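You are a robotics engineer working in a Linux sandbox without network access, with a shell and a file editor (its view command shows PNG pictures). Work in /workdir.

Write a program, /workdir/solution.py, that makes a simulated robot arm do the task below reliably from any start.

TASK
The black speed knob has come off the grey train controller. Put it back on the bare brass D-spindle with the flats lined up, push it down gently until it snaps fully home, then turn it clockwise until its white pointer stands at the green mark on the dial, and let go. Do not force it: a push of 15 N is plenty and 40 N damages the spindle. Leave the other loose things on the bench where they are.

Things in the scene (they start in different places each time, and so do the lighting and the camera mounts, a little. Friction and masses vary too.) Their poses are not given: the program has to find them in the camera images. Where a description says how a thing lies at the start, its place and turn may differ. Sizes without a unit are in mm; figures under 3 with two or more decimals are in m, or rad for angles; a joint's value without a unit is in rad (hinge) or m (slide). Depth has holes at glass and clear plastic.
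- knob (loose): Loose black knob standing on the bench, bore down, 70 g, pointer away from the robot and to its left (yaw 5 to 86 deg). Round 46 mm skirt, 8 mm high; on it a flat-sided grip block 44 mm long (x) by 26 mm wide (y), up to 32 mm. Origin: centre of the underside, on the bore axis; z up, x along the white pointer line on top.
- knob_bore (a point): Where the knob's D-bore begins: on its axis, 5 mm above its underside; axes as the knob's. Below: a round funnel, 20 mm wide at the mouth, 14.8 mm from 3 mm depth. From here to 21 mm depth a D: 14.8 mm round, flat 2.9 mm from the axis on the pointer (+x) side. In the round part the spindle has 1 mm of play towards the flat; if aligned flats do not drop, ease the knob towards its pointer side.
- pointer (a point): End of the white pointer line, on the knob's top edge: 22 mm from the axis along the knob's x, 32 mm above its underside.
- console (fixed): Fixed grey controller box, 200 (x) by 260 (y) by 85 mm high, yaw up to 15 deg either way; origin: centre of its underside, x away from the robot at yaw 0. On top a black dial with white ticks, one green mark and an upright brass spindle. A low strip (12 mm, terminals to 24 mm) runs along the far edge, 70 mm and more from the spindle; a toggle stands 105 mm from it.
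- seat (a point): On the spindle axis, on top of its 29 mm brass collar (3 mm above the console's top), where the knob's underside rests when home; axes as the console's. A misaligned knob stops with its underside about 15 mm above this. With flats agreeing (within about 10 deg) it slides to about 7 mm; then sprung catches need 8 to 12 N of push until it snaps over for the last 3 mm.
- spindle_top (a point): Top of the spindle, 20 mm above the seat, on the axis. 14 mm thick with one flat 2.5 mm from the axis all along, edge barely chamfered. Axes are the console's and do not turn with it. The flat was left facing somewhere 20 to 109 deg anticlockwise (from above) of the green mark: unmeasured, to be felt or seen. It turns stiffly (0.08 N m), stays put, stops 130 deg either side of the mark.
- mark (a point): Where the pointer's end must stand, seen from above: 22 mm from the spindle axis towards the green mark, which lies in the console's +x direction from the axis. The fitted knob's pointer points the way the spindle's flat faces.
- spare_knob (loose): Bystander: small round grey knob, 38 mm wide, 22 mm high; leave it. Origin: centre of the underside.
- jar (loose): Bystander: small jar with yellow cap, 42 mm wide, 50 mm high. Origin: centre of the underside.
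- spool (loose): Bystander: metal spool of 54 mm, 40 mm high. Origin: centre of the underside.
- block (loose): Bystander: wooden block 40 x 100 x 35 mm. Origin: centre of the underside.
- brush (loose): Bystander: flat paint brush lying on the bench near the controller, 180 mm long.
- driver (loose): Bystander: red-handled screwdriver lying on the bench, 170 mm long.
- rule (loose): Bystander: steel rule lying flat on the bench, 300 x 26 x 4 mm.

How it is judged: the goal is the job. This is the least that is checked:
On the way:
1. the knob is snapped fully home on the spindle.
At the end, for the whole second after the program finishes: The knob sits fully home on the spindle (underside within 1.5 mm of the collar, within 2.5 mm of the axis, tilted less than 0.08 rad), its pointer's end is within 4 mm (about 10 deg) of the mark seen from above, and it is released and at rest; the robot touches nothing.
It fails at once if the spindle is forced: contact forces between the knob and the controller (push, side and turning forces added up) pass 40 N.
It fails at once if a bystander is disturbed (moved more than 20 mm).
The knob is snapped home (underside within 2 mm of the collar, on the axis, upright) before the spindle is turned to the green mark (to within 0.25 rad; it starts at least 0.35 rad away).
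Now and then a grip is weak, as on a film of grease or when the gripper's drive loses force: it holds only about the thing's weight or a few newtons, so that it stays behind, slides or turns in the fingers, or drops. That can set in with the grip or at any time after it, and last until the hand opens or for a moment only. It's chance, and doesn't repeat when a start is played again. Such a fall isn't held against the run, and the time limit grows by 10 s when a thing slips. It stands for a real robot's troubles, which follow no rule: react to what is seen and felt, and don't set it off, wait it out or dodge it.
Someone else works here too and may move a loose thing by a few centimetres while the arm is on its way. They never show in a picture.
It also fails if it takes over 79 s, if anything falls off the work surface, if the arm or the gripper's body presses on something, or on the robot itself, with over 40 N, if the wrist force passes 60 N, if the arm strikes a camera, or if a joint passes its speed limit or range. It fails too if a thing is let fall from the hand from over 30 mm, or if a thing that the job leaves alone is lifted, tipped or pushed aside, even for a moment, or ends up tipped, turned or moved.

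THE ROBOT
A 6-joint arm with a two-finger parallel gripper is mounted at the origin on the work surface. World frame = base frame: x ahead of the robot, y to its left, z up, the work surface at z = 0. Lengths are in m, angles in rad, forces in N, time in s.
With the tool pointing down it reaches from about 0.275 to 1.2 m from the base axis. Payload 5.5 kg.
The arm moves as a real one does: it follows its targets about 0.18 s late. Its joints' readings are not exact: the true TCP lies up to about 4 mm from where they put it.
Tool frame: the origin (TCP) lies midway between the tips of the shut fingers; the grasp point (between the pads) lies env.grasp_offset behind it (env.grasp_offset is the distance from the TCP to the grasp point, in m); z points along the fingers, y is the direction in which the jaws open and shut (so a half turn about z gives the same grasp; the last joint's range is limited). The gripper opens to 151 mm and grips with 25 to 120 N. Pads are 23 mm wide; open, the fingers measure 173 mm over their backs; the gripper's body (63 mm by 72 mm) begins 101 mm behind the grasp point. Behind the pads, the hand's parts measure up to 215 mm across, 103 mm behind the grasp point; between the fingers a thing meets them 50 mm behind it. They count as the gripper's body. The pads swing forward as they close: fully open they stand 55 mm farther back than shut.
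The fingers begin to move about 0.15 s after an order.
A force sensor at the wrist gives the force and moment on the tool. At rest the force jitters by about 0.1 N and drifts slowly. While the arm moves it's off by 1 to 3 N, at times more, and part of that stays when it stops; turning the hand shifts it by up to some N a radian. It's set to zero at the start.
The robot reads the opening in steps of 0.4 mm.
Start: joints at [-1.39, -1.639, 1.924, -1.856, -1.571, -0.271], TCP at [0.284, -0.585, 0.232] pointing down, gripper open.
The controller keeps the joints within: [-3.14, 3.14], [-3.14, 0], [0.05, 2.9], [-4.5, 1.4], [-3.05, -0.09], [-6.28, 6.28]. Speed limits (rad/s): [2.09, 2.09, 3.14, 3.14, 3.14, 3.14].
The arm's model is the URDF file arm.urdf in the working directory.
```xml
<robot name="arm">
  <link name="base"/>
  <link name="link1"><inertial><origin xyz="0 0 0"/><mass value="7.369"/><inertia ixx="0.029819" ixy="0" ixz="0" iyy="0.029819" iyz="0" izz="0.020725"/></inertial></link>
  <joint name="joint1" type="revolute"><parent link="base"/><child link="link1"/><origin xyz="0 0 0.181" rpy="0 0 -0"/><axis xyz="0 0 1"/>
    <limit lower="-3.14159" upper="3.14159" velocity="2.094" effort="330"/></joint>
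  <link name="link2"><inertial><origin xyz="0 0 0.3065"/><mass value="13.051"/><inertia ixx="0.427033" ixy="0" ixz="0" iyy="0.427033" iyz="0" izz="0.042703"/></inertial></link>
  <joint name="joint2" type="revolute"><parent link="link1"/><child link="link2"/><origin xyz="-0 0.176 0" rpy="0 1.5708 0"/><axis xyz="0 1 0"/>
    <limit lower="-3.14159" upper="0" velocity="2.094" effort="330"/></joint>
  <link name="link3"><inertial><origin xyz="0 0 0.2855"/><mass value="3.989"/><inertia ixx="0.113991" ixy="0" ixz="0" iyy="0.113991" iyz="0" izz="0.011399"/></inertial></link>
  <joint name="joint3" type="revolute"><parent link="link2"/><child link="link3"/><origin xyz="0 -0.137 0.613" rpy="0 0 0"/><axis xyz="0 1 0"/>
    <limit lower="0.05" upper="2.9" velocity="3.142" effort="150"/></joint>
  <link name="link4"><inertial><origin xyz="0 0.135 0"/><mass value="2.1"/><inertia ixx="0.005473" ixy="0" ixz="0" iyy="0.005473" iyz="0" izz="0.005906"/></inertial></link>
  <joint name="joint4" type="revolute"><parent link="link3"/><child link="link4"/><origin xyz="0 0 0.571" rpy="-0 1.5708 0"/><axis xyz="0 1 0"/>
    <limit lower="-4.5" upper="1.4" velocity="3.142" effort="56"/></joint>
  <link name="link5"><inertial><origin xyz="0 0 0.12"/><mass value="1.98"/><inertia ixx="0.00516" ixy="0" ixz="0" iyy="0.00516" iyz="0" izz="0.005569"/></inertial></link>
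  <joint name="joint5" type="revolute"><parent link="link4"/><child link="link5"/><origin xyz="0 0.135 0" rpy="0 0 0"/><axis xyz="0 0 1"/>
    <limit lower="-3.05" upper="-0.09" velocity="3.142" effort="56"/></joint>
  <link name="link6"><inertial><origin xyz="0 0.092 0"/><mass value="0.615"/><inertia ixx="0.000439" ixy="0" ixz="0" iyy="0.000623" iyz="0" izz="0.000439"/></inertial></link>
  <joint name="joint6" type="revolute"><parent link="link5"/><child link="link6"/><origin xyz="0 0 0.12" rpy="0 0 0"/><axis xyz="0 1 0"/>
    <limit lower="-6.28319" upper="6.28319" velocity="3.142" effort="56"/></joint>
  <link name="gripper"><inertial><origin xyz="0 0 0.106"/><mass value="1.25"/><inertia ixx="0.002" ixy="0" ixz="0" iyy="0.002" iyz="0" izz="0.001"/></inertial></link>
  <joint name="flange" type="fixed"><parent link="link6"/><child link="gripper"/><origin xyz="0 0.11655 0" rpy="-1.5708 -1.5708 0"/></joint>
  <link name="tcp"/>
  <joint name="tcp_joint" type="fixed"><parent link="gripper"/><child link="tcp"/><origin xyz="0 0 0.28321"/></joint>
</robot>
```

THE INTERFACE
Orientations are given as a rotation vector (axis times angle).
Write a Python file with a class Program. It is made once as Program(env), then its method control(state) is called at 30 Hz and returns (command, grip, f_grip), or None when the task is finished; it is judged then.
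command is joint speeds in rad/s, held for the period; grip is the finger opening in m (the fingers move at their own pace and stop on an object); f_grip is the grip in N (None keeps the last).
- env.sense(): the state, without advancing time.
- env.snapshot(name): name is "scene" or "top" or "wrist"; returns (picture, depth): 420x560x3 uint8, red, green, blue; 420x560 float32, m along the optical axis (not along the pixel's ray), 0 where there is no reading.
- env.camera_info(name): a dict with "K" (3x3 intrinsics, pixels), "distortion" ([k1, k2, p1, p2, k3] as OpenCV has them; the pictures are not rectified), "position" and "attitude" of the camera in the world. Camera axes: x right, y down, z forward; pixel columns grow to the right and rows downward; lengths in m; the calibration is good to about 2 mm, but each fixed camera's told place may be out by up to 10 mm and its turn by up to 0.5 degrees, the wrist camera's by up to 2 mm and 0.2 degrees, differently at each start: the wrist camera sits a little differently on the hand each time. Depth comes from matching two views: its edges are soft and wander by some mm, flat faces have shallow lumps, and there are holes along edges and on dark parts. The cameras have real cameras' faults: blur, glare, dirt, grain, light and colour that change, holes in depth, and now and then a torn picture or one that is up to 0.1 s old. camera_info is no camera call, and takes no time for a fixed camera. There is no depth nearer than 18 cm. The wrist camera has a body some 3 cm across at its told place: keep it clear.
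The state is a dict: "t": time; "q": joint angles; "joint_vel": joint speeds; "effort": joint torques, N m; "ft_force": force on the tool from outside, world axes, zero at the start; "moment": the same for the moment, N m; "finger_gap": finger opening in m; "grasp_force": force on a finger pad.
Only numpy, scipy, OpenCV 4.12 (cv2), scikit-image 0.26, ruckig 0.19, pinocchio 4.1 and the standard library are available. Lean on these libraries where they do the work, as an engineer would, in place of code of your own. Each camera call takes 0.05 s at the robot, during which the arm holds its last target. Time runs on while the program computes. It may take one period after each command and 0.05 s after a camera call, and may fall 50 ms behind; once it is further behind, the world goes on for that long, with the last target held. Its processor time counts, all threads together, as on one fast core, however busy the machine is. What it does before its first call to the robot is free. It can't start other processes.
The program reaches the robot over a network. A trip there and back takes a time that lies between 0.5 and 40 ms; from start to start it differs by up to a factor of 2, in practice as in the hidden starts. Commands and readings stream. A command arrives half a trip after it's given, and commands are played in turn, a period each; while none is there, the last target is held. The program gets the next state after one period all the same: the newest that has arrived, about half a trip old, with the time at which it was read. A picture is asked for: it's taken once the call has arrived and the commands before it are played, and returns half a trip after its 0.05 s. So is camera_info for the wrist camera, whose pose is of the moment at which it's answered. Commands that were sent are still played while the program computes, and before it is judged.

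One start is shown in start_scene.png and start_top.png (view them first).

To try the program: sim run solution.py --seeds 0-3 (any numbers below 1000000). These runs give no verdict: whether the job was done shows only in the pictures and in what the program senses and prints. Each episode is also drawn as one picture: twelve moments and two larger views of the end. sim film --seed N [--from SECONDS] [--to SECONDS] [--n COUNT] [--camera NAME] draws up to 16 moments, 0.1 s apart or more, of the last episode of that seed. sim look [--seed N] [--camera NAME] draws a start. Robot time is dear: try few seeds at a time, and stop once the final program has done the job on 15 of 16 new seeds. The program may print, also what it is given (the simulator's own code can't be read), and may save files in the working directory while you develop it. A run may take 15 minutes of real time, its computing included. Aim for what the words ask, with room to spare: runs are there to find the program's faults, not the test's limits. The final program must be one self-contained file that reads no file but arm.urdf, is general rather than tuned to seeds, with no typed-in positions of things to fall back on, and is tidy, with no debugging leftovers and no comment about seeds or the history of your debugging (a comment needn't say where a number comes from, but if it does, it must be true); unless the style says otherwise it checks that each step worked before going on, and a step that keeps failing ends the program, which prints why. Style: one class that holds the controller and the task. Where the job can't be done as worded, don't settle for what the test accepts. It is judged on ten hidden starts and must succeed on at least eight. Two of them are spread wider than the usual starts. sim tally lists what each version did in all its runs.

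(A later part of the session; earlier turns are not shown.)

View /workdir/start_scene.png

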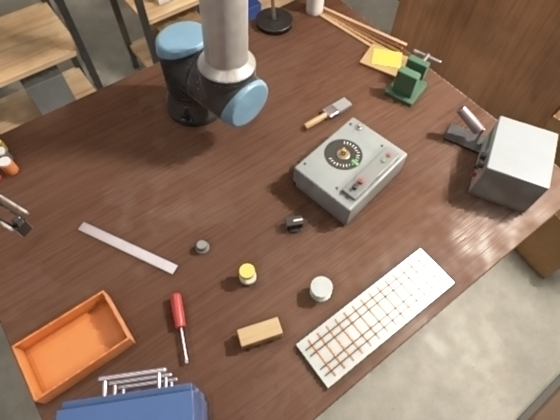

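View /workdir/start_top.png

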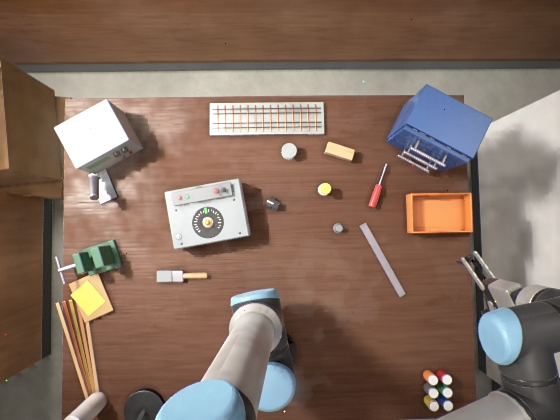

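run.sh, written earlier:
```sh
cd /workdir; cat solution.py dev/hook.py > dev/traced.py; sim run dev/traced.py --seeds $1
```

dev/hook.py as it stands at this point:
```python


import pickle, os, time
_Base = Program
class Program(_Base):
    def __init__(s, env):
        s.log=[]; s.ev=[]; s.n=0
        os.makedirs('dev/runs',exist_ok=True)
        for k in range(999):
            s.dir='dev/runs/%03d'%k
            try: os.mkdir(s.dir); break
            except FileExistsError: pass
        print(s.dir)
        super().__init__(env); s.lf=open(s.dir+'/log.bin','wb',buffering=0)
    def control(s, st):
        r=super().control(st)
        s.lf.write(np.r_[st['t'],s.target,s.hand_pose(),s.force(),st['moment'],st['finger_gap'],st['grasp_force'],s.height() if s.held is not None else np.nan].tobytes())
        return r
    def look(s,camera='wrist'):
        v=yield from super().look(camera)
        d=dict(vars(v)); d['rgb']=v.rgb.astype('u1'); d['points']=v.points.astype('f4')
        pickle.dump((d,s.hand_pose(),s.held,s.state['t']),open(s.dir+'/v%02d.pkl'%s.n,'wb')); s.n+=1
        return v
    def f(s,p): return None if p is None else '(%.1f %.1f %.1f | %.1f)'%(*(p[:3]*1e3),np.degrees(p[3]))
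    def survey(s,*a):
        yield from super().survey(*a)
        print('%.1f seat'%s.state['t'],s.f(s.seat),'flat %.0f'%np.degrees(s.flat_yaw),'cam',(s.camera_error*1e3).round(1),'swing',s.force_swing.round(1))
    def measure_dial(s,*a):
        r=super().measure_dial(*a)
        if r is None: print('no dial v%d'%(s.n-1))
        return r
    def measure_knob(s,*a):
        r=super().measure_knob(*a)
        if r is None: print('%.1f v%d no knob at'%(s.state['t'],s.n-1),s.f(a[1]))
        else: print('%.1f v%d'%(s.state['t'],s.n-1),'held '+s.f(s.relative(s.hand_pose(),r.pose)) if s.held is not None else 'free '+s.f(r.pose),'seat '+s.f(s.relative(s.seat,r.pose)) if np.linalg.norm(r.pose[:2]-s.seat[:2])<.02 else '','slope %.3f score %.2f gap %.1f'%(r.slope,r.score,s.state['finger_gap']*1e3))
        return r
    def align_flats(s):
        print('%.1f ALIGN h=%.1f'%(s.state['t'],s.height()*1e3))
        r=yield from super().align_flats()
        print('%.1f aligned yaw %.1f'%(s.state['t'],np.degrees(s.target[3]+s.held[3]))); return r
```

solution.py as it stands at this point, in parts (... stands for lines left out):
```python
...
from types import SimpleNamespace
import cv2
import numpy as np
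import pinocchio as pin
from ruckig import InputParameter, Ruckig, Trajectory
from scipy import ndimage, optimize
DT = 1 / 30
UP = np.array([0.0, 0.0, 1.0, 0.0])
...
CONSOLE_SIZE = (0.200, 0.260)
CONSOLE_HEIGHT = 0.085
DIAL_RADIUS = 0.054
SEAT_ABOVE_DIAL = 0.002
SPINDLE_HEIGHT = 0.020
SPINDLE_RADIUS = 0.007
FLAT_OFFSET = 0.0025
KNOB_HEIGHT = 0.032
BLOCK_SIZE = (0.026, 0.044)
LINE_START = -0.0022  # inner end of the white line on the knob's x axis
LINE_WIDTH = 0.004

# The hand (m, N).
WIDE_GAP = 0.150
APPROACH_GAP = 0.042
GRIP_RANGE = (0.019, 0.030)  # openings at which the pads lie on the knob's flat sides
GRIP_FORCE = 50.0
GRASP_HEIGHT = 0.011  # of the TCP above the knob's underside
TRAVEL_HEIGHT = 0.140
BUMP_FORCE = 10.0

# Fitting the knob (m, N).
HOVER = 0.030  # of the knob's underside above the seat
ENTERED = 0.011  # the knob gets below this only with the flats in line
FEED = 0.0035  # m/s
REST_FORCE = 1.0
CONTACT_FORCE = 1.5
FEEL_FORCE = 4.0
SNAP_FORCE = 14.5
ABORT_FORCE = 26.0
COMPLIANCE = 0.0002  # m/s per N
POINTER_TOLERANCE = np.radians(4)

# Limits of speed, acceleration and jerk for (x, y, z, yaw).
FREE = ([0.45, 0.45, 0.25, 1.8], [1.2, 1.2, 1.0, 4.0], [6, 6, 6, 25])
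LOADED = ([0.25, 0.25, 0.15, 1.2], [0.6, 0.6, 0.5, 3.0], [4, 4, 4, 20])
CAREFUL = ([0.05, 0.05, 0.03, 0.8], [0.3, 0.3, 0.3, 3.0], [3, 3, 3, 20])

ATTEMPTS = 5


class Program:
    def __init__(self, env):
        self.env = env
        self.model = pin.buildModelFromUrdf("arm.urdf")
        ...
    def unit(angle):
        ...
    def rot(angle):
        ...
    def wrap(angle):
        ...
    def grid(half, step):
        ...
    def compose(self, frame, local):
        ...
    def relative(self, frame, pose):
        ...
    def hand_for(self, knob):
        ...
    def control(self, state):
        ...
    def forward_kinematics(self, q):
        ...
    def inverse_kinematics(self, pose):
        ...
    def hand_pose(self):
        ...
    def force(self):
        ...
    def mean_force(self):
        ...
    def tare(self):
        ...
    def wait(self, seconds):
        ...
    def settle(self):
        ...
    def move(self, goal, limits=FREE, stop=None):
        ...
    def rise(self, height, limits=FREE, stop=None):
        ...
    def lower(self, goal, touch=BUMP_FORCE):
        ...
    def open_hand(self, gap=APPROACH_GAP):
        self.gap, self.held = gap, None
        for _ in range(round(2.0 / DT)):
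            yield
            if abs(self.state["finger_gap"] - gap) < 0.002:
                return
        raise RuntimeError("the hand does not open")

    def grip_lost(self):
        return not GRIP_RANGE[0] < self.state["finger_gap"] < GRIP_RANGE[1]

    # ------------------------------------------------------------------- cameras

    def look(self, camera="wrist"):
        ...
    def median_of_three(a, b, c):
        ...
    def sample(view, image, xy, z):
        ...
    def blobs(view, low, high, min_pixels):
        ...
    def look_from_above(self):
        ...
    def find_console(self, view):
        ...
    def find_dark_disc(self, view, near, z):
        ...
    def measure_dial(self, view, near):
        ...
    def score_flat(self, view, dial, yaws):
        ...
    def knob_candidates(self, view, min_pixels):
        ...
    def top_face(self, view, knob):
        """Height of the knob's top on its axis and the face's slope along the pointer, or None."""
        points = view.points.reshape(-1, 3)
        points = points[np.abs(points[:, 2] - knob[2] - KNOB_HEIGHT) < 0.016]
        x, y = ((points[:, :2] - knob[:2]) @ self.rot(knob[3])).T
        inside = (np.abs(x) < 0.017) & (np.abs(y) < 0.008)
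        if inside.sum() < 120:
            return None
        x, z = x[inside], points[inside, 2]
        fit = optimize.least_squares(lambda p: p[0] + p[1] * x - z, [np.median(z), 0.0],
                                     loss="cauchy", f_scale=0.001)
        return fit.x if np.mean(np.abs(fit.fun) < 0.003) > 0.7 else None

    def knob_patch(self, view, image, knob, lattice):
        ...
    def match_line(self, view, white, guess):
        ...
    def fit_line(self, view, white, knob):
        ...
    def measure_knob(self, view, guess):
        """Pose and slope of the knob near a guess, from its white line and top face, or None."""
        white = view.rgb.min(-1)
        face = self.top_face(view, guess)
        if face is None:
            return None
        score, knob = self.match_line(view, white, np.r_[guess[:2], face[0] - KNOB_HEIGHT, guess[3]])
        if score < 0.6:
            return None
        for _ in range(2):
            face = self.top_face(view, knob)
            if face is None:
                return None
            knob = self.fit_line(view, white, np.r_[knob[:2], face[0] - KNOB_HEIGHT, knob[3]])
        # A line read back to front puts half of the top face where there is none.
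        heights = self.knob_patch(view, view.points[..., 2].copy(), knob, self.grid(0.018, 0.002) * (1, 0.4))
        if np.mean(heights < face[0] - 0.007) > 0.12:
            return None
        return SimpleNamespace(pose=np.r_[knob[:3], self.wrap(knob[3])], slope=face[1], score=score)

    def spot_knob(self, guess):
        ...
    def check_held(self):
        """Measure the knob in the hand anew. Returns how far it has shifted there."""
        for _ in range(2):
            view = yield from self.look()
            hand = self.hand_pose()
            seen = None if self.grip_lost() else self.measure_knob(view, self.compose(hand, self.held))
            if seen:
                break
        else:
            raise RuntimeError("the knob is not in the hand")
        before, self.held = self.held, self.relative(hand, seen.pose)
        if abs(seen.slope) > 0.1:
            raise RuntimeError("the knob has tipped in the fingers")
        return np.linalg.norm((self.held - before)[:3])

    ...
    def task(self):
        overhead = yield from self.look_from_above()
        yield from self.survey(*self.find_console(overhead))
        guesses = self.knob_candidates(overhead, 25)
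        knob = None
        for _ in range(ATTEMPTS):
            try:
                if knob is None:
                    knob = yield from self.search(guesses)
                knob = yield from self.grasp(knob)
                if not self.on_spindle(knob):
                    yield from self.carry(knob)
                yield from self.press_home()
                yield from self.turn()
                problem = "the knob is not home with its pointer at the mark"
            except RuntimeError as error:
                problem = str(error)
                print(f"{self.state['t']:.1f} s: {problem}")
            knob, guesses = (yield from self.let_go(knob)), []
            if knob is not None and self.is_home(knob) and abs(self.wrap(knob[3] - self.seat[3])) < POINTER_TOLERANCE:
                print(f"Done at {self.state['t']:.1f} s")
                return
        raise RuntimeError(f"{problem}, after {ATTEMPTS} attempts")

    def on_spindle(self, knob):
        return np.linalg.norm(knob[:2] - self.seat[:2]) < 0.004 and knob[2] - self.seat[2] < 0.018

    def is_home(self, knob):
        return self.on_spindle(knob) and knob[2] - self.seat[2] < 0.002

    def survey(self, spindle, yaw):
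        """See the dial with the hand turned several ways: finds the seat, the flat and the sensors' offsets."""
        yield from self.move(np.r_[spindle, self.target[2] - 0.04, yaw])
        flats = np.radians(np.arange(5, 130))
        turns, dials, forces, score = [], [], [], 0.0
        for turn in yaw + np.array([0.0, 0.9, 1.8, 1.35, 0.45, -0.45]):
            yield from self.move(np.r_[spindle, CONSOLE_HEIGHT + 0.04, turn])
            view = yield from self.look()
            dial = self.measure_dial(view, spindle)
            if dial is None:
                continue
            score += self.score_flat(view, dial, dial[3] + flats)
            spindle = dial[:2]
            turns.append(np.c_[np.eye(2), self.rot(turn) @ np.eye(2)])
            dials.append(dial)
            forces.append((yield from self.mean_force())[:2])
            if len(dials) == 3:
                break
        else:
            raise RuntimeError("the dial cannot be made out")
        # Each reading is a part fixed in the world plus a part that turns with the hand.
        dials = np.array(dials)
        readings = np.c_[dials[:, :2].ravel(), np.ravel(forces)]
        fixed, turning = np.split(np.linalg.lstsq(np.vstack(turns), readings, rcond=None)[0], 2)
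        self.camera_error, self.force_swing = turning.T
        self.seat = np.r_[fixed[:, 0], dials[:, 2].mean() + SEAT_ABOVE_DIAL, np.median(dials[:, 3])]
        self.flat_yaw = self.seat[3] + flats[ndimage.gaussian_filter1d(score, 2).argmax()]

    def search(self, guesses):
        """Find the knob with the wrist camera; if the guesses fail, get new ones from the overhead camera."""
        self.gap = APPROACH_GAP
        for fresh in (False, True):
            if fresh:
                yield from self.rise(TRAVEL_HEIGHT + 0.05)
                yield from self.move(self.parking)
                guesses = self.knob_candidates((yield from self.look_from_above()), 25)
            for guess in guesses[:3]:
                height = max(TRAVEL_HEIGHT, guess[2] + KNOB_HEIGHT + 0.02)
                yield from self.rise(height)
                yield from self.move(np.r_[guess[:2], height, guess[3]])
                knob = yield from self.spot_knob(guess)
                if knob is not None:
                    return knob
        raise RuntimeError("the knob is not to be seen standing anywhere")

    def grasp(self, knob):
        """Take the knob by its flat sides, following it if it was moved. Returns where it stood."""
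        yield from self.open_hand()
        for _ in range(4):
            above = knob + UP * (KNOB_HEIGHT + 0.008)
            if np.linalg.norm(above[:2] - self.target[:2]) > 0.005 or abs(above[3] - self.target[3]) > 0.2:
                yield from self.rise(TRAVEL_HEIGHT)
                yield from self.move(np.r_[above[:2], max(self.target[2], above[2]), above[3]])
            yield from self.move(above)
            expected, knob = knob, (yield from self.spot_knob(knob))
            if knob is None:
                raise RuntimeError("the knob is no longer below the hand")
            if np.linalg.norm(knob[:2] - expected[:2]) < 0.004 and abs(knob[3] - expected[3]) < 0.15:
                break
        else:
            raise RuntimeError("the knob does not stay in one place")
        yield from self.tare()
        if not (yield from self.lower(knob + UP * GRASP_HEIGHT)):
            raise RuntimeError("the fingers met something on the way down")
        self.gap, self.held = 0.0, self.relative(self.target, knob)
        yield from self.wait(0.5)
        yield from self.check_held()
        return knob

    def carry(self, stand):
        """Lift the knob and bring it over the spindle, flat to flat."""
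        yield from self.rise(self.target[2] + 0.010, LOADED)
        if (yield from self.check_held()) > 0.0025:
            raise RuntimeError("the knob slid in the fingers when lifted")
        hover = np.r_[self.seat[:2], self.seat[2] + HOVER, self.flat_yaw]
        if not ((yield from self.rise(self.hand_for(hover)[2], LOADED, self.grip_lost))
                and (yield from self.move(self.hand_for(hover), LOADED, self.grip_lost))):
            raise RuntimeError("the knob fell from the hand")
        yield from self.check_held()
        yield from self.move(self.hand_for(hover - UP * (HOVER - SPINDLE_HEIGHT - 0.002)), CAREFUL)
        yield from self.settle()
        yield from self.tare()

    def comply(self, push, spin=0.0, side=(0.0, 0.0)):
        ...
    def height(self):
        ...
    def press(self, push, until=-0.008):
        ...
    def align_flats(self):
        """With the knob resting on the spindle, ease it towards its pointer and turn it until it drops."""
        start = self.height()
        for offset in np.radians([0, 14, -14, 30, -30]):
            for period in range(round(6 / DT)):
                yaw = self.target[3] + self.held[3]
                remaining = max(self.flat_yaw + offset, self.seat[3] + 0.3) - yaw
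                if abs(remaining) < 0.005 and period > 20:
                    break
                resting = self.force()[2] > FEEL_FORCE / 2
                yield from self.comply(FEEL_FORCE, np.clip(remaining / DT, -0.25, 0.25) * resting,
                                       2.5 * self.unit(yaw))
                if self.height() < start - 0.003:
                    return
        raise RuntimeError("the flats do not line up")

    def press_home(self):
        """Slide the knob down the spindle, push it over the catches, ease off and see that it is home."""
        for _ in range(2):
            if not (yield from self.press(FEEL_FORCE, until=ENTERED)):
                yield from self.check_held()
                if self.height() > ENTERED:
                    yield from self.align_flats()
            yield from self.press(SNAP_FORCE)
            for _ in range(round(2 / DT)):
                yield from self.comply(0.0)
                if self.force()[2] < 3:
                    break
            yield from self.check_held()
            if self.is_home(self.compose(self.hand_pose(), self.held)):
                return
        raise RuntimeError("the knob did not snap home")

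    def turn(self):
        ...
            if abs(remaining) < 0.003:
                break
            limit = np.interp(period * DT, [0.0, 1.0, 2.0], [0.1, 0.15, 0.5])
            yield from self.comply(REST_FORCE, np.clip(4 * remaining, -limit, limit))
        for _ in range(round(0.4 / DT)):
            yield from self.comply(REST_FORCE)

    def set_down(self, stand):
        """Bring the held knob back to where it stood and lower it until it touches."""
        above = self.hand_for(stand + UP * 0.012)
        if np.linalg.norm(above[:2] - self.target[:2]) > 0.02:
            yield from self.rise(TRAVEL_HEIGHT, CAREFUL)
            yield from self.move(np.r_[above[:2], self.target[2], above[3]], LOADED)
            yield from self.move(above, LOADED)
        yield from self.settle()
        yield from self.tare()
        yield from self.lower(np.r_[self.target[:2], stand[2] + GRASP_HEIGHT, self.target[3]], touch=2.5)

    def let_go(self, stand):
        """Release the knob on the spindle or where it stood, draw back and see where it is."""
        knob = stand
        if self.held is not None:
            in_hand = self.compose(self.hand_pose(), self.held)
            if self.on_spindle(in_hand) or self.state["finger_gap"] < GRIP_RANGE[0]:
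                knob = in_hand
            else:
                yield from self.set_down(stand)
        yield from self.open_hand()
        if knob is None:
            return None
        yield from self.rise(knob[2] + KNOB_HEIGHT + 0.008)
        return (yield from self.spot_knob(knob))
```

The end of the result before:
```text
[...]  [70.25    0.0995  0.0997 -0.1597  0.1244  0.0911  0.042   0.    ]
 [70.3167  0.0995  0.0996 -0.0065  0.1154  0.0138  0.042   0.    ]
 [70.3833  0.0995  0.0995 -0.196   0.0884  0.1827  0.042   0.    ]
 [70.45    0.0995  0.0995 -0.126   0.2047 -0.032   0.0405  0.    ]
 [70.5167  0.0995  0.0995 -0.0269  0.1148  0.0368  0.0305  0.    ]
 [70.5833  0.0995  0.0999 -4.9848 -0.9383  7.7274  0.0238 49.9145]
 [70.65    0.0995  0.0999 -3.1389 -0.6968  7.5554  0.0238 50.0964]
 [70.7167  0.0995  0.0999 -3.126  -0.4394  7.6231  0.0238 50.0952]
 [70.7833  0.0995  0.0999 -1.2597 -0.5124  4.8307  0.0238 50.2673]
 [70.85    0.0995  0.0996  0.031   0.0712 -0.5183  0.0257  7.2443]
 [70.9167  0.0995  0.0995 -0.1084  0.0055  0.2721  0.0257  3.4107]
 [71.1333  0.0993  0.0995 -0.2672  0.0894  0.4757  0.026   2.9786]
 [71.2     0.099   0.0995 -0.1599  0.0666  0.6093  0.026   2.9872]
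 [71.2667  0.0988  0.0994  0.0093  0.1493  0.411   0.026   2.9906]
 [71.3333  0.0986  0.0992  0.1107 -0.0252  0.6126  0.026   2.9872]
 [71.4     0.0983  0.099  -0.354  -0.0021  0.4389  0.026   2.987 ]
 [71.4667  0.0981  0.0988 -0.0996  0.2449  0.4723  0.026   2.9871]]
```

```bash
cd /workdir; python - <<'E'
s=open('solution.py').read()
def rep(a,b):
    global s
    assert a in s,a
    s=s.replace(a,b)
rep("if score < 0.6:","if score < 0.5:")
rep("APPROACH_GAP = 0.042","APPROACH_GAP = 0.038")
rep("GRIP_FORCE = 50.0","GRIP_FORCE = 40.0")
rep("BUMP_FORCE = 10.0","BUMP_FORCE = 5.0")
rep("POINTER_TOLERANCE = np.radians(4)","SPRING_BACK = np.radians(3)  # of the knob on the spindle when the turning stops\nPOINTER_TOLERANCE = np.radians(5)")
rep('''CAREFUL = ([0.05, 0.05, 0.03, 0.8], [0.3, 0.3, 0.3, 3.0], [3, 3, 3, 20])
''','''CAREFUL = ([0.05, 0.05, 0.016, 0.8], [0.3, 0.3, 0.3, 3.0], [3, 3, 3, 20])
''')
rep("yield from self.rise(TRAVEL_HEIGHT, CAREFUL)","yield from self.rise(TRAVEL_HEIGHT, LOADED)")
rep('''    def grip_lost(self):''','''    def close_hand(self):
        """Close slowly: the pads swing forward as they shut and would knock the knob downwards."""
        for self.gap in np.arange(BLOCK_SIZE[0] + 0.004, GRIP_RANGE[0], -0.015 * DT):
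            yield
        self.gap = 0.0
        yield from self.wait(0.25)

    def grip_weak(self):
        return self.state["grasp_force"] < GRIP_FORCE / 2

    def grip_lost(self):''')
rep('''        self.gap, self.held = 0.0, self.relative(self.target, knob)
        yield from self.wait(0.5)
        yield from self.check_held()
        return knob
''','''        self.held = self.relative(self.target, knob)
        yield from self.close_hand()
        if (yield from self.check_held()) > 0.004:
            raise RuntimeError("the knob is not squarely in the fingers")
        if self.grip_weak():
            raise RuntimeError("the grip is weak")
        return knob
''')
rep('''        if (yield from self.check_held()) > 0.0025:
            raise RuntimeError("the knob slid in the fingers when lifted")
''','''        if (yield from self.check_held()) > 0.002 or self.grip_weak():
            raise RuntimeError("the grip does not hold the knob firmly")
''')
rep("np.radians(np.arange(5, 130))","np.radians(np.arange(20, 126))")
rep("np.c_[np.eye(2), self.rot(turn) @ np.eye(2)]","np.c_[np.eye(2), self.rot(turn)]")
rep('''        start = self.height()
''','')
rep("if self.height() < start - 0.003:","if self.height() < ENTERED:")
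a=s.index("    def press_home"); b=s.index("    def set_down")
s=s[:a]+'''    def ease_off(self):
        for _ in range(round(2 / DT)):
            if self.force()[2] < 3:
                return
            yield from self.comply(0.0)

    def press_home(self):
        """Slide the knob down the spindle, push it over the catches, and see that it is home."""
        for _ in range(2):
            if not (yield from self.press(FEEL_FORCE, until=ENTERED)):
                yield from self.check_held()
                if self.height() > ENTERED:
                    yield from self.align_flats()
            yield from self.press(SNAP_FORCE)
            yield from self.ease_off()
            yield from self.check_held()
            if self.is_home(self.compose(self.hand_pose(), self.held)):
                return
        raise RuntimeError("the knob did not snap home")

    def turn(self):
        """Turn the pointer just past the mark, then relax onto it. The play is taken up slowly."""
        yield from self.ease_off()
        sense = np.sign(self.wrap(self.seat[3] - self.target[3] - self.held[3]))
        for goal in (self.seat[3] + sense * SPRING_BACK, self.seat[3]):
            for period in range(round(10 / DT)):
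                remaining = self.wrap(goal - self.target[3] - self.held[3])
                if abs(remaining) < 0.003:
                    break
                limit = np.interp(period * DT, [0.0, 1.0, 2.0], [0.1, 0.15, 0.5])
                yield from self.comply(REST_FORCE, np.clip(6 * remaining, -limit, limit))
        yield from self.settle()

'''+s[b:]
rep('''                yield from self.press_home()
''','''                if not self.is_home(knob):
                    yield from self.press_home()
''')
rep("knob[2] - self.seat[2] < 0.002","knob[2] - self.seat[2] < 0.0013")
rep('''                yield from self.move(np.r_[guess[:2], height, guess[3]])
''','''                clear_view = guess[:2] - 0.015 * self.unit(guess[3])
                yield from self.move(np.r_[clear_view, height, guess[3]])
''')
rep("ATTEMPTS = 5","ATTEMPTS = 6")
open('solution.py','w').write(s)
E
time bash dev/run.sh 5-8; python dev/pl.py 4:12:60 5:12:60 6:12:60 7:12:60
```

View /workdir/dev/a.png

```text
seed 5: ran (37.89 s, 0.15 s of it while the program computed)
  peaks (forces smoothed over 0.04 s; joint_speed as a share of its limit): {'wrist_N': 13.04, 'joint_speed': 0.55}
  printed:
    dev/runs/005
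    8.0 seat (501.8 283.5 87.0 | -5.8) flat 18 cam [ 0.7 -0.2] swing [-0.9  0.1]
    10.5 v4 free (448.6 -200.3 -1.3 | 6.9)  slope -0.005 score 0.96 gap 37.9
    10.5 v4 no knob at (446.5 -199.6 -2.3 | 178.6)
    12.6 v5 free (448.9 -199.8 -1.0 | 6.8)  slope 0.008 score 0.88 gap 37.9
    12.6 v5 no knob at (448.6 -200.3 -1.3 | 186.9)
    16.3 v6 held (-0.1 0.1 -11.4 | 0.6)  slope 0.001 score 0.73 gap 24.2
    17.2 v7 held (-0.0 0.1 -11.3 | 0.5)  slope 0.002 score 0.76 gap 24.2
    21.5 v8 held (-0.0 0.2 -11.4 | 0.0) seat (-0.1 -0.1 29.8 | 23.5) slope 0.008 score 0.95 gap 24.2
    31.8 v9 held (-0.0 0.1 -11.4 | -0.1) seat (-0.7 -0.1 0.1 | 23.9) slope 0.013 score 0.96 gap 24.2
    36.4 v10 free (501.9 283.6 87.2 | -5.4) seat (0.2 0.2 0.2 | 0.4) slope 0.014 score 0.93 gap 37.9
    36.4 v10 no knob at (501.9 283.7 87.2 | 174.0)
    Done at 36.4 s
seed 6: ran (41.53 s, 0.28 s of it while the program computed)
  peaks (forces smoothed over 0.04 s; joint_speed as a share of its limit): {'wrist_N': 13.39, 'joint_speed': 0.54}
  printed:
    dev/runs/006
    8.0 seat (510.9 282.8 90.5 | -3.1) flat 106 cam [-0.4 -0.1] swing [-1.1  1.1]
    10.7 v4 free (480.0 -266.7 2.5 | 82.8)  slope 0.000 score 0.93 gap 37.9
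    10.7 v4 no knob at (476.8 -269.4 -0.0 | 260.0)
    12.7 v5 free (480.4 -266.5 2.2 | 83.1)  slope 0.004 score 0.94 gap 37.9
    12.7 v5 no knob at (480.0 -266.7 2.5 | 262.8)
    16.4 v6 held (0.3 0.1 -11.4 | -0.2)  slope -0.001 score 0.93 gap 24.2
    17.4 v7 held (0.3 0.1 -11.4 | -0.1)  slope 0.007 score 0.93 gap 24.2
    21.8 v8 held (0.5 0.0 -11.5 | -0.2) seat (-0.1 0.1 29.9 | 108.9) slope 0.002 score 0.92 gap 24.2
    32.5 v9 held (0.5 0.1 -11.5 | -0.2) seat (-0.7 -0.3 -0.2 | 109.0) slope 0.001 score 0.92 gap 23.8
    40.0 v10 free (510.9 283.0 90.5 | -3.3) seat (-0.0 0.2 -0.0 | -0.2) slope 0.014 score 0.84 gap 37.9
    40.0 v10 no knob at (511.1 283.2 90.4 | 176.7)
    Done at 40.0 s
seed 7: ran (38.03 s, 0.23 s of it while the program computed)
  peaks (forces smoothed over 0.04 s; joint_speed as a share of its limit): {'wrist_N': 13.01, 'joint_speed': 0.47}
  printed:
    dev/runs/007
    7.7 seat (651.4 162.8 89.8 | -7.3) flat 36 cam [-0.6  0.7] swing [-0.   0.8]
    10.1 v4 free (534.1 -229.7 1.8 | 42.3)  slope 0.000 score 0.95 gap 37.9
    10.1 v4 no knob at (534.8 -232.4 -0.7 | 227.6)
    12.1 v5 free (534.4 -229.1 1.5 | 42.7)  slope 0.004 score 0.85 gap 37.9
    12.1 v5 no knob at (534.1 -229.7 1.8 | 222.3)
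    15.8 v6 held (0.2 0.2 -11.5 | 0.6)  slope 0.001 score 0.82 gap 24.2
    16.8 v7 held (0.2 0.1 -11.5 | 0.6)  slope -0.001 score 0.83 gap 24.2
    20.7 v8 held (0.3 0.0 -11.5 | 1.0) seat (0.0 -0.1 29.8 | 43.4) slope -0.002 score 0.88 gap 24.2
    31.3 v9 held (0.2 -0.0 -11.5 | 1.1) seat (-0.3 0.2 -0.1 | 43.1) slope 0.005 score 0.88 gap 24.2
    36.5 v10 free (651.4 163.0 89.8 | -7.6) seat (-0.1 0.2 -0.0 | -0.3) slope 0.015 score 0.91 gap 37.9
    36.5 v10 no knob at (651.7 163.0 89.8 | 172.5)
    Done at 36.5 s
seed 8: ran (41.46 s, 0.28 s of it while the program computed)
  peaks (forces smoothed over 0.04 s; joint_speed as a share of its limit): {'wrist_N': 13.5, 'joint_speed': 0.6}; upsets: ['knob was moved 16 mm at 10.1 s']
  printed:
    dev/runs/004
    8.2 seat (440.2 355.9 88.3 | 8.6) flat 108 cam [-1.2  0.8] swing [ 1.  -1.8]
    10.9 v4 free (458.9 -210.9 -0.2 | 36.2)  slope -0.004 score 0.79 gap 37.9
    10.9 v4 no knob at (449.0 -227.1 -0.1 | 223.5)
    13.0 v5 free (459.1 -210.2 0.1 | 36.0)  slope 0.006 score 0.93 gap 37.9
    13.0 v5 no knob at (458.9 -210.9 -0.2 | 216.2)
    16.7 v6 held (-0.0 0.3 -11.3 | 0.4)  slope 0.002 score 0.92 gap 24.2
    17.6 v7 held (0.0 0.2 -11.3 | 0.4)  slope 0.001 score 0.93 gap 24.2
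    22.2 v8 held (0.0 0.1 -11.4 | 0.1) seat (0.1 -0.1 29.8 | 98.7) slope 0.000 score 0.97 gap 24.2
    32.7 v9 held (0.0 0.1 -11.4 | 0.0) seat (-0.7 -0.4 0.1 | 98.9) slope 0.000 score 0.97 gap 24.2
    40.0 v10 free (440.1 356.0 88.4 | 9.9) seat (-0.0 0.1 0.1 | 1.3) slope 0.014 score 0.95 gap 37.9
    40.0 v10 no knob at (440.1 356.3 88.4 | 188.4)
    Done at 40.0 s
seed 5 drawn, picture: /workdir/pics/film_18_5.png
seed 6 drawn, picture: /workdir/pics/film_18_6.png
seed 7 drawn, picture: /workdir/pics/film_18_7.png
seed 8 drawn, picture: /workdir/pics/film_18_8.png
4 run

real	4m19.637s
user	0m0.092s
sys	0m0.046s
```

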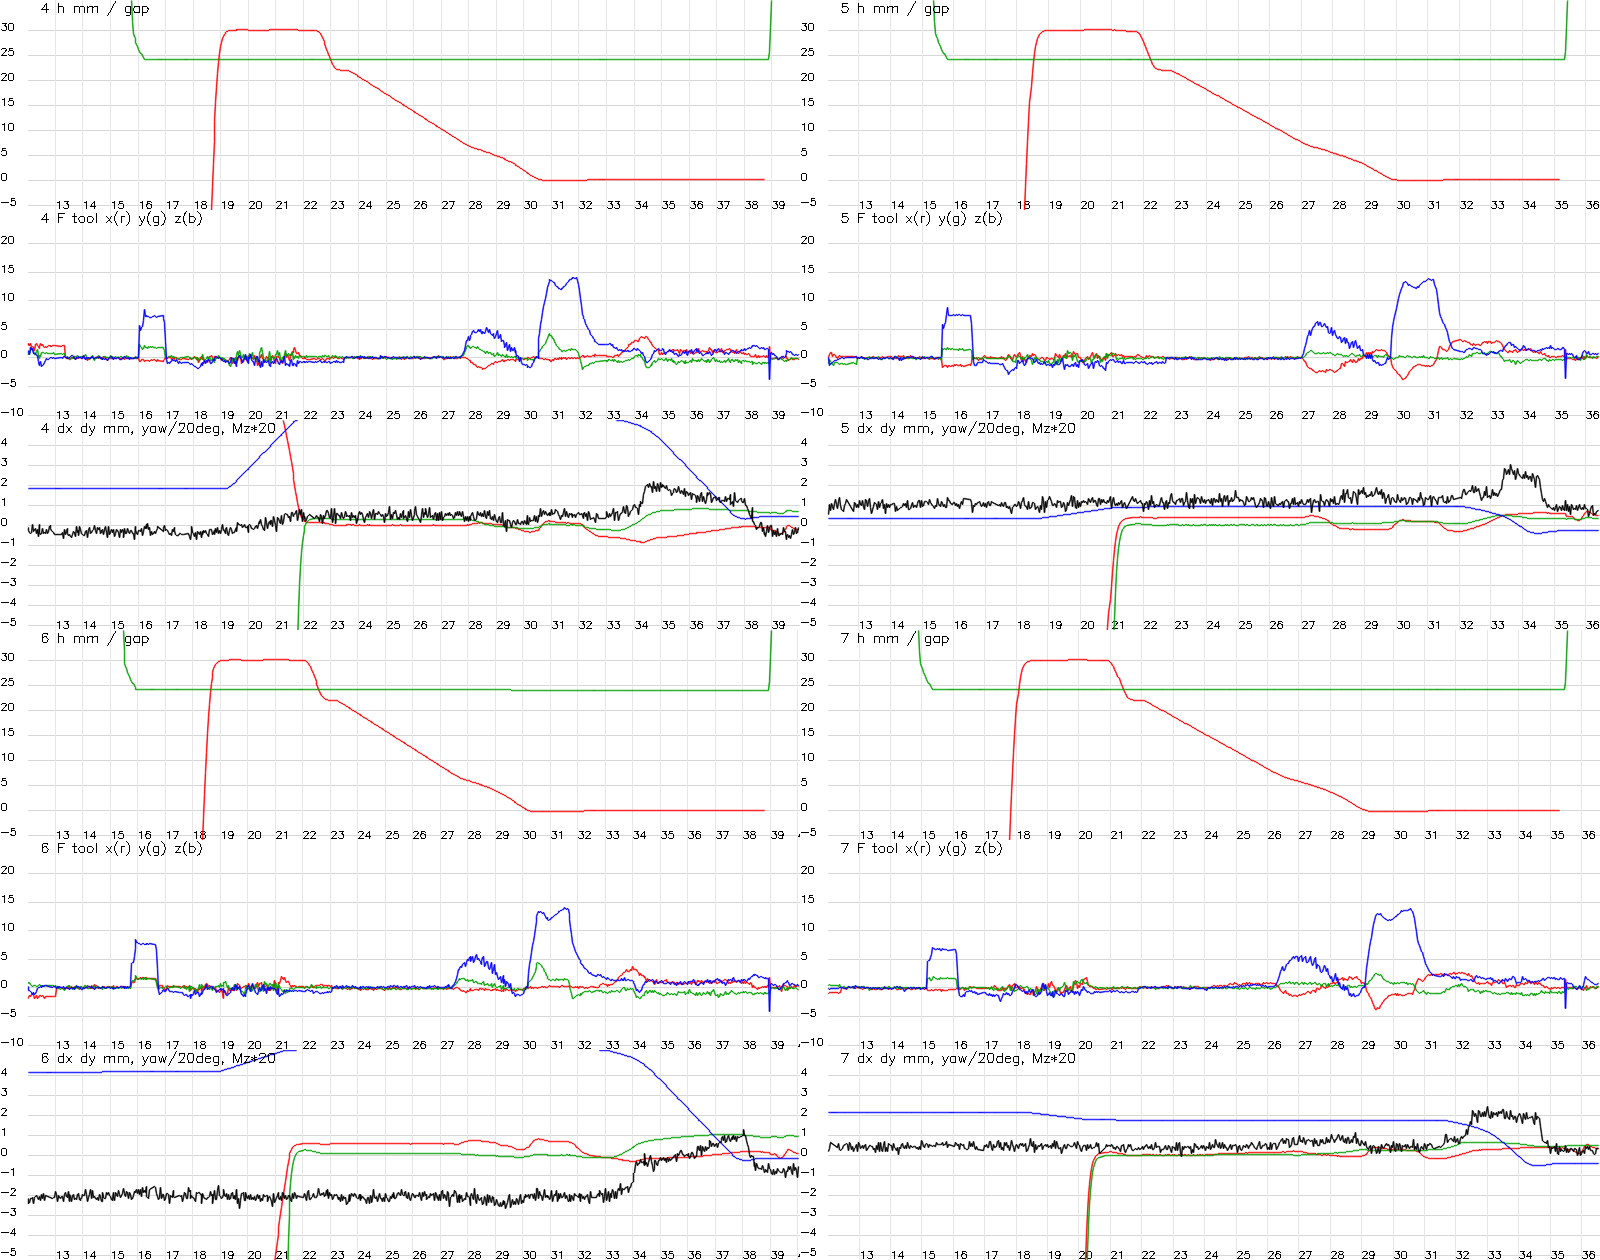

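```bash
cd /workdir; python - <<'E'
s=open('solution.py').read()
def rep(a,b):
    global s
    assert a in s,a
    s=s.replace(a,b)
rep("HOVER = 0.030  # of the knob's underside above the seat","HOVER = 0.044  # above the seat: a knob that has slid to the fingertips still clears the spindle")
rep("ENTERED = 0.011  # the knob gets below this only with the flats in line","ENTERED = 0.011  # above the seat: the knob gets below this only with the flats in line")
rep("hover - UP * (HOVER - SPINDLE_HEIGHT - 0.002)), CAREFUL)","hover - UP * (HOVER - SPINDLE_HEIGHT - 0.002)), LOADED)")
rep("abs(seen.slope) > 0.1:","abs(seen.slope) > 0.06:")
rep("knob[2] - self.seat[2] < 0.018","knob[2] - self.seat[2] < ENTERED")
rep("if inside.sum() < 120:","if inside.sum() < 80:")
rep('''            try:
                if knob is None:
                    knob = yield from self.search(guesses)
''','''            if knob is None:
                knob = yield from self.search(guesses)
            try:
''')
rep('''                yield from self.rise(height)
                clear_view = guess[:2] - 0.015 * self.unit(guess[3])
                yield from self.move(np.r_[clear_view, height, guess[3]])
                knob = yield from self.spot_knob(guess)
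                if knob is not None:
                    return knob
''','''                yield from self.rise(height)
                for stand_off in (0.015, 0.06):
                    yield from self.move(np.r_[guess[:2] - stand_off * self.unit(guess[3]), height, guess[3]])
                    knob = yield from self.spot_knob(guess)
                    if knob is not None:
                        return knob
''')
rep('''        if knob is None:
            return None
        yield from self.rise(knob[2]''','''        yield from self.rise(knob[2]''')
rep("abs(above[3] - self.target[3]) > 0.2","abs(self.wrap(above[3] - self.target[3])) > 0.2")
rep("abs(knob[3] - expected[3]) < 0.15","abs(self.wrap(knob[3] - expected[3])) < 0.15")
open('solution.py','w').write(s)
h=open('dev/hook.py').read()
h=h.replace("if r is None: print('%.1f v%d no knob at'%(s.state['t'],s.n-1),s.f(a[1]))","if r is None:\n            if s.held is not None: print('%.1f v%d no knob at'%(s.state['t'],s.n-1),s.f(a[1]))")
open('dev/hook.py','w').write(h)
E
cat > dev/fault.py <<'E'

_Traced = Program
class Program(_Traced):
    def __init__(s, env):
        super().__init__(env); s.mode=MODES[int(s.dir[-3:])%len(MODES)]; s.done=set(); s.until=0; print('FAULT',s.mode)
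    def once(s,k):
        if k in s.mode and k not in s.done: s.done.add(k); return True
    def survey(s,*a):
        yield from super().survey(*a)
        if s.once('flat+'): s.flat_yaw+=np.radians(24)
        if s.once('flat-'): s.flat_yaw-=np.radians(20)
        if s.once('xy'): s.seat[:2]+=(.002,-.0012)
    def turn(s):
        off=.2 if s.once('short') else 0
        s.seat[3]+=off; yield from super().turn(); s.seat[3]-=off
    def spot_knob(s,g):
        r=yield from super().spot_knob(g)
        return None if 'low' in s.done and s.once('blind') else r
    def check_held(s):
        r=yield from super().check_held()
        if s.height()>.03 and s.once('tip'): raise RuntimeError('injected tip')
        return r
    def control(s,st):
        r=super().control(st)
        if r and s.held is not None:
            z=s.hand_pose()[2]; d=np.linalg.norm(s.hand_pose()[:2]-s.seat[:2])
            if .025<z and s.target[2]>.04 and s.once('low'): s.until=st['t']+.2
            if z>.13 and d<.27 and s.once('high'): s.until=st['t']+.2
        if r and st['t']<s.until: r=(r[0],.034,r[2])
        return r
E
cat > dev/runf.sh <<'E'
cd /workdir; (cat solution.py dev/hook.py; echo "MODES=$2"; cat dev/fault.py) > dev/faulty.py; sim run dev/faulty.py --seeds $1
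E
bash dev/runf.sh 9-12 "[('flat+','short'),('low','blind'),('high',),('tip','xy')]"; python dev/pl.py 8:12:80 9:12:80 10:12:80 11:12:80
```

View /workdir/dev/a.png

```text
seed 9: ran (57.92 s, 0.3 s of it while the program computed)
  peaks (forces smoothed over 0.04 s; joint_speed as a share of its limit): {'wrist_N': 20.88, 'joint_speed': 0.54}; upsets: ['knob was moved 22 mm at 9.7 s']
  printed:
    dev/runs/009
    FAULT ('low', 'blind')
    8.0 seat (501.8 287.4 88.4 | 8.4) flat 94 cam [-0.4 -0.6] swing [0.7 0.8]
    10.6 v4 free (540.1 -188.3 0.2 | -17.2)  slope 0.014 score 0.95 gap 37.9
    12.8 v5 free (540.1 -187.8 0.4 | -17.1)  slope 0.014 score 0.92 gap 37.9
    16.5 v6 held (-0.2 0.1 -11.4 | 0.5)  slope 0.016 score 0.90 gap 24.2
    17.4 v7 held (-0.2 0.1 -11.3 | 0.2)  slope 0.012 score 0.90 gap 24.2
    18.1 s: the knob fell from the hand
    22.8 v8 free (538.9 -193.3 0.4 | -17.9)  slope 0.021 score 0.90 gap 37.9
    28.0 v10 free (538.9 -193.6 0.2 | -17.7)  slope 0.012 score 0.96 gap 37.9
    30.2 v11 free (538.8 -193.4 0.4 | -17.5)  slope 0.015 score 0.91 gap 37.9
    33.9 v12 held (-0.2 0.1 -11.4 | 0.5)  slope 0.014 score 0.88 gap 24.2
    34.9 v13 held (-0.2 0.1 -11.3 | 0.4)  slope 0.016 score 0.89 gap 24.2
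    39.2 v14 held (0.0 -0.1 -11.4 | 0.2) seat (0.1 0.1 43.9 | 85.8) slope 0.011 score 0.97 gap 24.2
    49.7 v15 held (0.0 -0.1 -11.4 | 0.2) seat (-0.5 -0.3 0.2 | 86.1) slope 0.015 score 0.96 gap 24.2
    56.4 v16 free (501.7 287.7 88.6 | 9.4) seat (-0.0 0.3 0.2 | 1.0) slope 0.013 score 0.94 gap 37.9
    Done at 56.4 s
seed 10: ran (60.29 s, 0.21 s of it while the program computed)
  peaks (forces smoothed over 0.04 s; joint_speed as a share of its limit): {'wrist_N': 13.8, 'joint_speed': 0.51}
  printed:
    dev/runs/008
    FAULT ('flat+', 'short')
    7.7 seat (538.6 149.1 87.0 | -9.5) flat 58 cam [-1.9  1.9] swing [-0.5 -0.5]
    10.1 v4 free (563.4 -261.3 -1.2 | 15.0)  slope 0.006 score 0.92 gap 37.9
    12.1 v5 free (564.0 -261.0 -0.9 | 15.3)  slope -0.000 score 0.83 gap 37.9
    15.8 v6 held (0.0 -0.1 -11.3 | 0.2)  slope 0.009 score 0.84 gap 24.2
    16.7 v7 held (0.0 -0.1 -11.2 | 0.2)  slope 0.004 score 0.84 gap 24.2
    20.8 v8 held (-0.0 -0.1 -11.4 | -0.1) seat (-0.1 -0.1 43.7 | 90.7) slope 0.010 score 0.97 gap 24.2
    24.7 v9 held (-0.0 -0.1 -11.4 | -0.1) seat (0.2 0.0 14.8 | 91.0) slope 0.009 score 0.97 gap 24.2
    24.7 ALIGN h=14.8
    32.6 aligned yaw 77.7
    43.6 v10 held (-0.0 -0.1 -11.4 | -0.1) seat (-0.5 0.4 0.2 | 87.1) slope 0.010 score 0.97 gap 24.2
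    50.0 v11 free (538.4 149.2 87.2 | 3.6) seat (-0.2 0.0 0.2 | 13.1) slope 0.011 score 0.90 gap 37.9
    50.8 v12 free (538.5 149.2 87.2 | 3.5) seat (-0.1 0.1 0.2 | 13.0) slope 0.014 score 0.90 gap 37.9
    54.5 v13 held (-0.0 -0.2 -11.3 | 0.6) seat (0.0 -0.1 0.2 | 13.6) slope 0.013 score 0.91 gap 24.2
    58.8 v14 free (538.5 149.3 87.2 | -9.1) seat (-0.2 0.1 0.2 | 0.4) slope 0.013 score 0.89 gap 37.9
    Done at 58.8 s
seed 11: stopped at 79.00 s: out of time (79.0 s, 0.38 s of it while the program computed)
  peaks (forces smoothed over 0.04 s; joint_speed as a share of its limit): {'wrist_N': 7.84, 'joint_speed': 0.57}
  printed:
    dev/runs/011
    FAULT ('tip', 'xy')
    7.7 seat (461.1 170.9 87.9 | -12.9) flat 17 cam [-2.2 -0.7] swing [ 0.7 -0.3]
    10.0 v4 free (585.8 -196.1 -0.2 | 57.0)  slope 0.002 score 0.94 gap 37.9
    12.2 v5 free (585.7 -195.2 -0.2 | 56.9)  slope 0.004 score 0.97 gap 37.9
    15.9 v6 held (0.1 0.3 -11.4 | 0.1)  slope 0.004 score 0.88 gap 24.2
    16.9 v7 held (0.1 0.3 -11.4 | 0.1)  slope 0.006 score 0.89 gap 24.2
    20.8 v8 held (0.2 0.1 -11.3 | 1.0) seat (0.2 -0.2 44.0 | 30.9) slope 0.001 score 0.84 gap 24.2
    20.8 s: injected tip
    27.1 v9 free (585.6 -195.5 -0.1 | 55.6)  slope 0.006 score 0.95 gap 37.9
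    27.7 v10 free (585.6 -195.5 -0.2 | 55.5)  slope 0.006 score 0.96 gap 37.9
    31.4 v11 held (0.1 0.3 -11.5 | 0.2)  slope 0.010 score 0.88 gap 24.2
    32.4 v12 held (0.2 0.3 -11.4 | 0.3)  slope 0.004 score 0.88 gap 24.2
    36.3 v13 held (0.3 0.2 -11.3 | 1.0) seat (0.2 -0.1 44.0 | 30.8) slope -0.001 score 0.85 gap 24.2
    39.2 v14 held (0.2 0.1 -11.3 | 1.3) seat (-0.3 -0.0 18.2 | 30.3) slope -0.003 score 0.84 gap 24.2
    39.2 ALIGN h=18.2
    48.9 s: the flats do not line up
    55.8 v15 free (585.5 -195.7 -0.1 | 54.4)  slope 0.004 score 0.96 gap 37.9
    56.3 v16 free (585.4 -195.6 -0.2 | 54.0)  slope 0.003 score 0.97 gap 37.9
    60.1 v17 held (0.3 0.3 -11.4 | 0.3)  slope 0.006 score 0.86 gap 24.2
    61.0 v18 held (0.3 0.3 -11.4 | 0.3)  slope 0.009 score 0.87 gap 24.2
    64.9 v19 held (0.2 0.2 -11.3 | 1.0) seat (-0.0 -0.2 44.0 | 30.8) slope 0.001 score 0.84 gap 24.2
    67.9 v20 held (0.3 0.1 -11.4 | 1.3) seat (-0.2 0.1 18.2 | 30.3) slope 0.001 score 0.84 gap 24.2
    67.9 ALIGN h=18.2
    78.6 s: the flats do not line up
seed 12: ran (62.33 s, 0.28 s of it while the program computed)
  peaks (forces smoothed over 0.04 s; joint_speed as a share of its limit): {'wrist_N': 13.21, 'joint_speed': 0.62}
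  printed:
    dev/runs/010
    FAULT ('high',)
    8.1 seat (426.4 358.4 90.5 | -8.9) flat 42 cam [0.6 0.6] swing [-0.2 -0.5]
    11.1 v4 free (546.6 -298.4 2.5 | 80.2)  slope -0.013 score 0.96 gap 37.9
    13.2 v5 free (546.8 -297.7 2.3 | 80.4)  slope -0.001 score 0.98 gap 37.9
    17.0 v6 held (0.0 -0.2 -11.5 | 0.1)  slope 0.003 score 0.93 gap 24.2
    17.9 v7 held (0.0 -0.2 -11.4 | 0.1)  slope 0.001 score 0.95 gap 24.2
    21.6 s: the knob fell from the hand
    35.0 v10 free (490.3 158.0 2.5 | 50.5)  slope -0.003 score 0.96 gap 37.9
    37.0 v11 free (490.2 158.1 2.2 | 50.5)  slope 0.006 score 0.97 gap 37.9
    40.7 v12 held (-0.0 -0.1 -11.5 | 0.2)  slope 0.008 score 0.98 gap 24.2
    41.6 v13 held (0.0 -0.2 -11.5 | 0.2)  slope 0.008 score 0.97 gap 24.2
    44.8 v14 held (-0.0 -0.1 -11.6 | 0.0) seat (-0.0 -0.1 43.8 | 50.9) slope 0.005 score 0.98 gap 24.2
    55.4 v15 held (-0.0 -0.2 -11.5 | 0.1) seat (-0.5 -0.4 -0.1 | 51.1) slope 0.008 score 0.98 gap 23.8
    60.9 v16 free (426.6 358.4 90.5 | -8.5) seat (0.2 0.1 0.1 | 0.4) slope 0.010 score 0.97 gap 37.9
    Done at 60.9 s
seed 9 drawn, picture: /workdir/pics/film_22_9.png
seed 10 drawn, picture: /workdir/pics/film_22_10.png
seed 11 drawn, picture: /workdir/pics/film_22_11.png
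seed 12 drawn, picture: /workdir/pics/film_22_12.png
4 run
```

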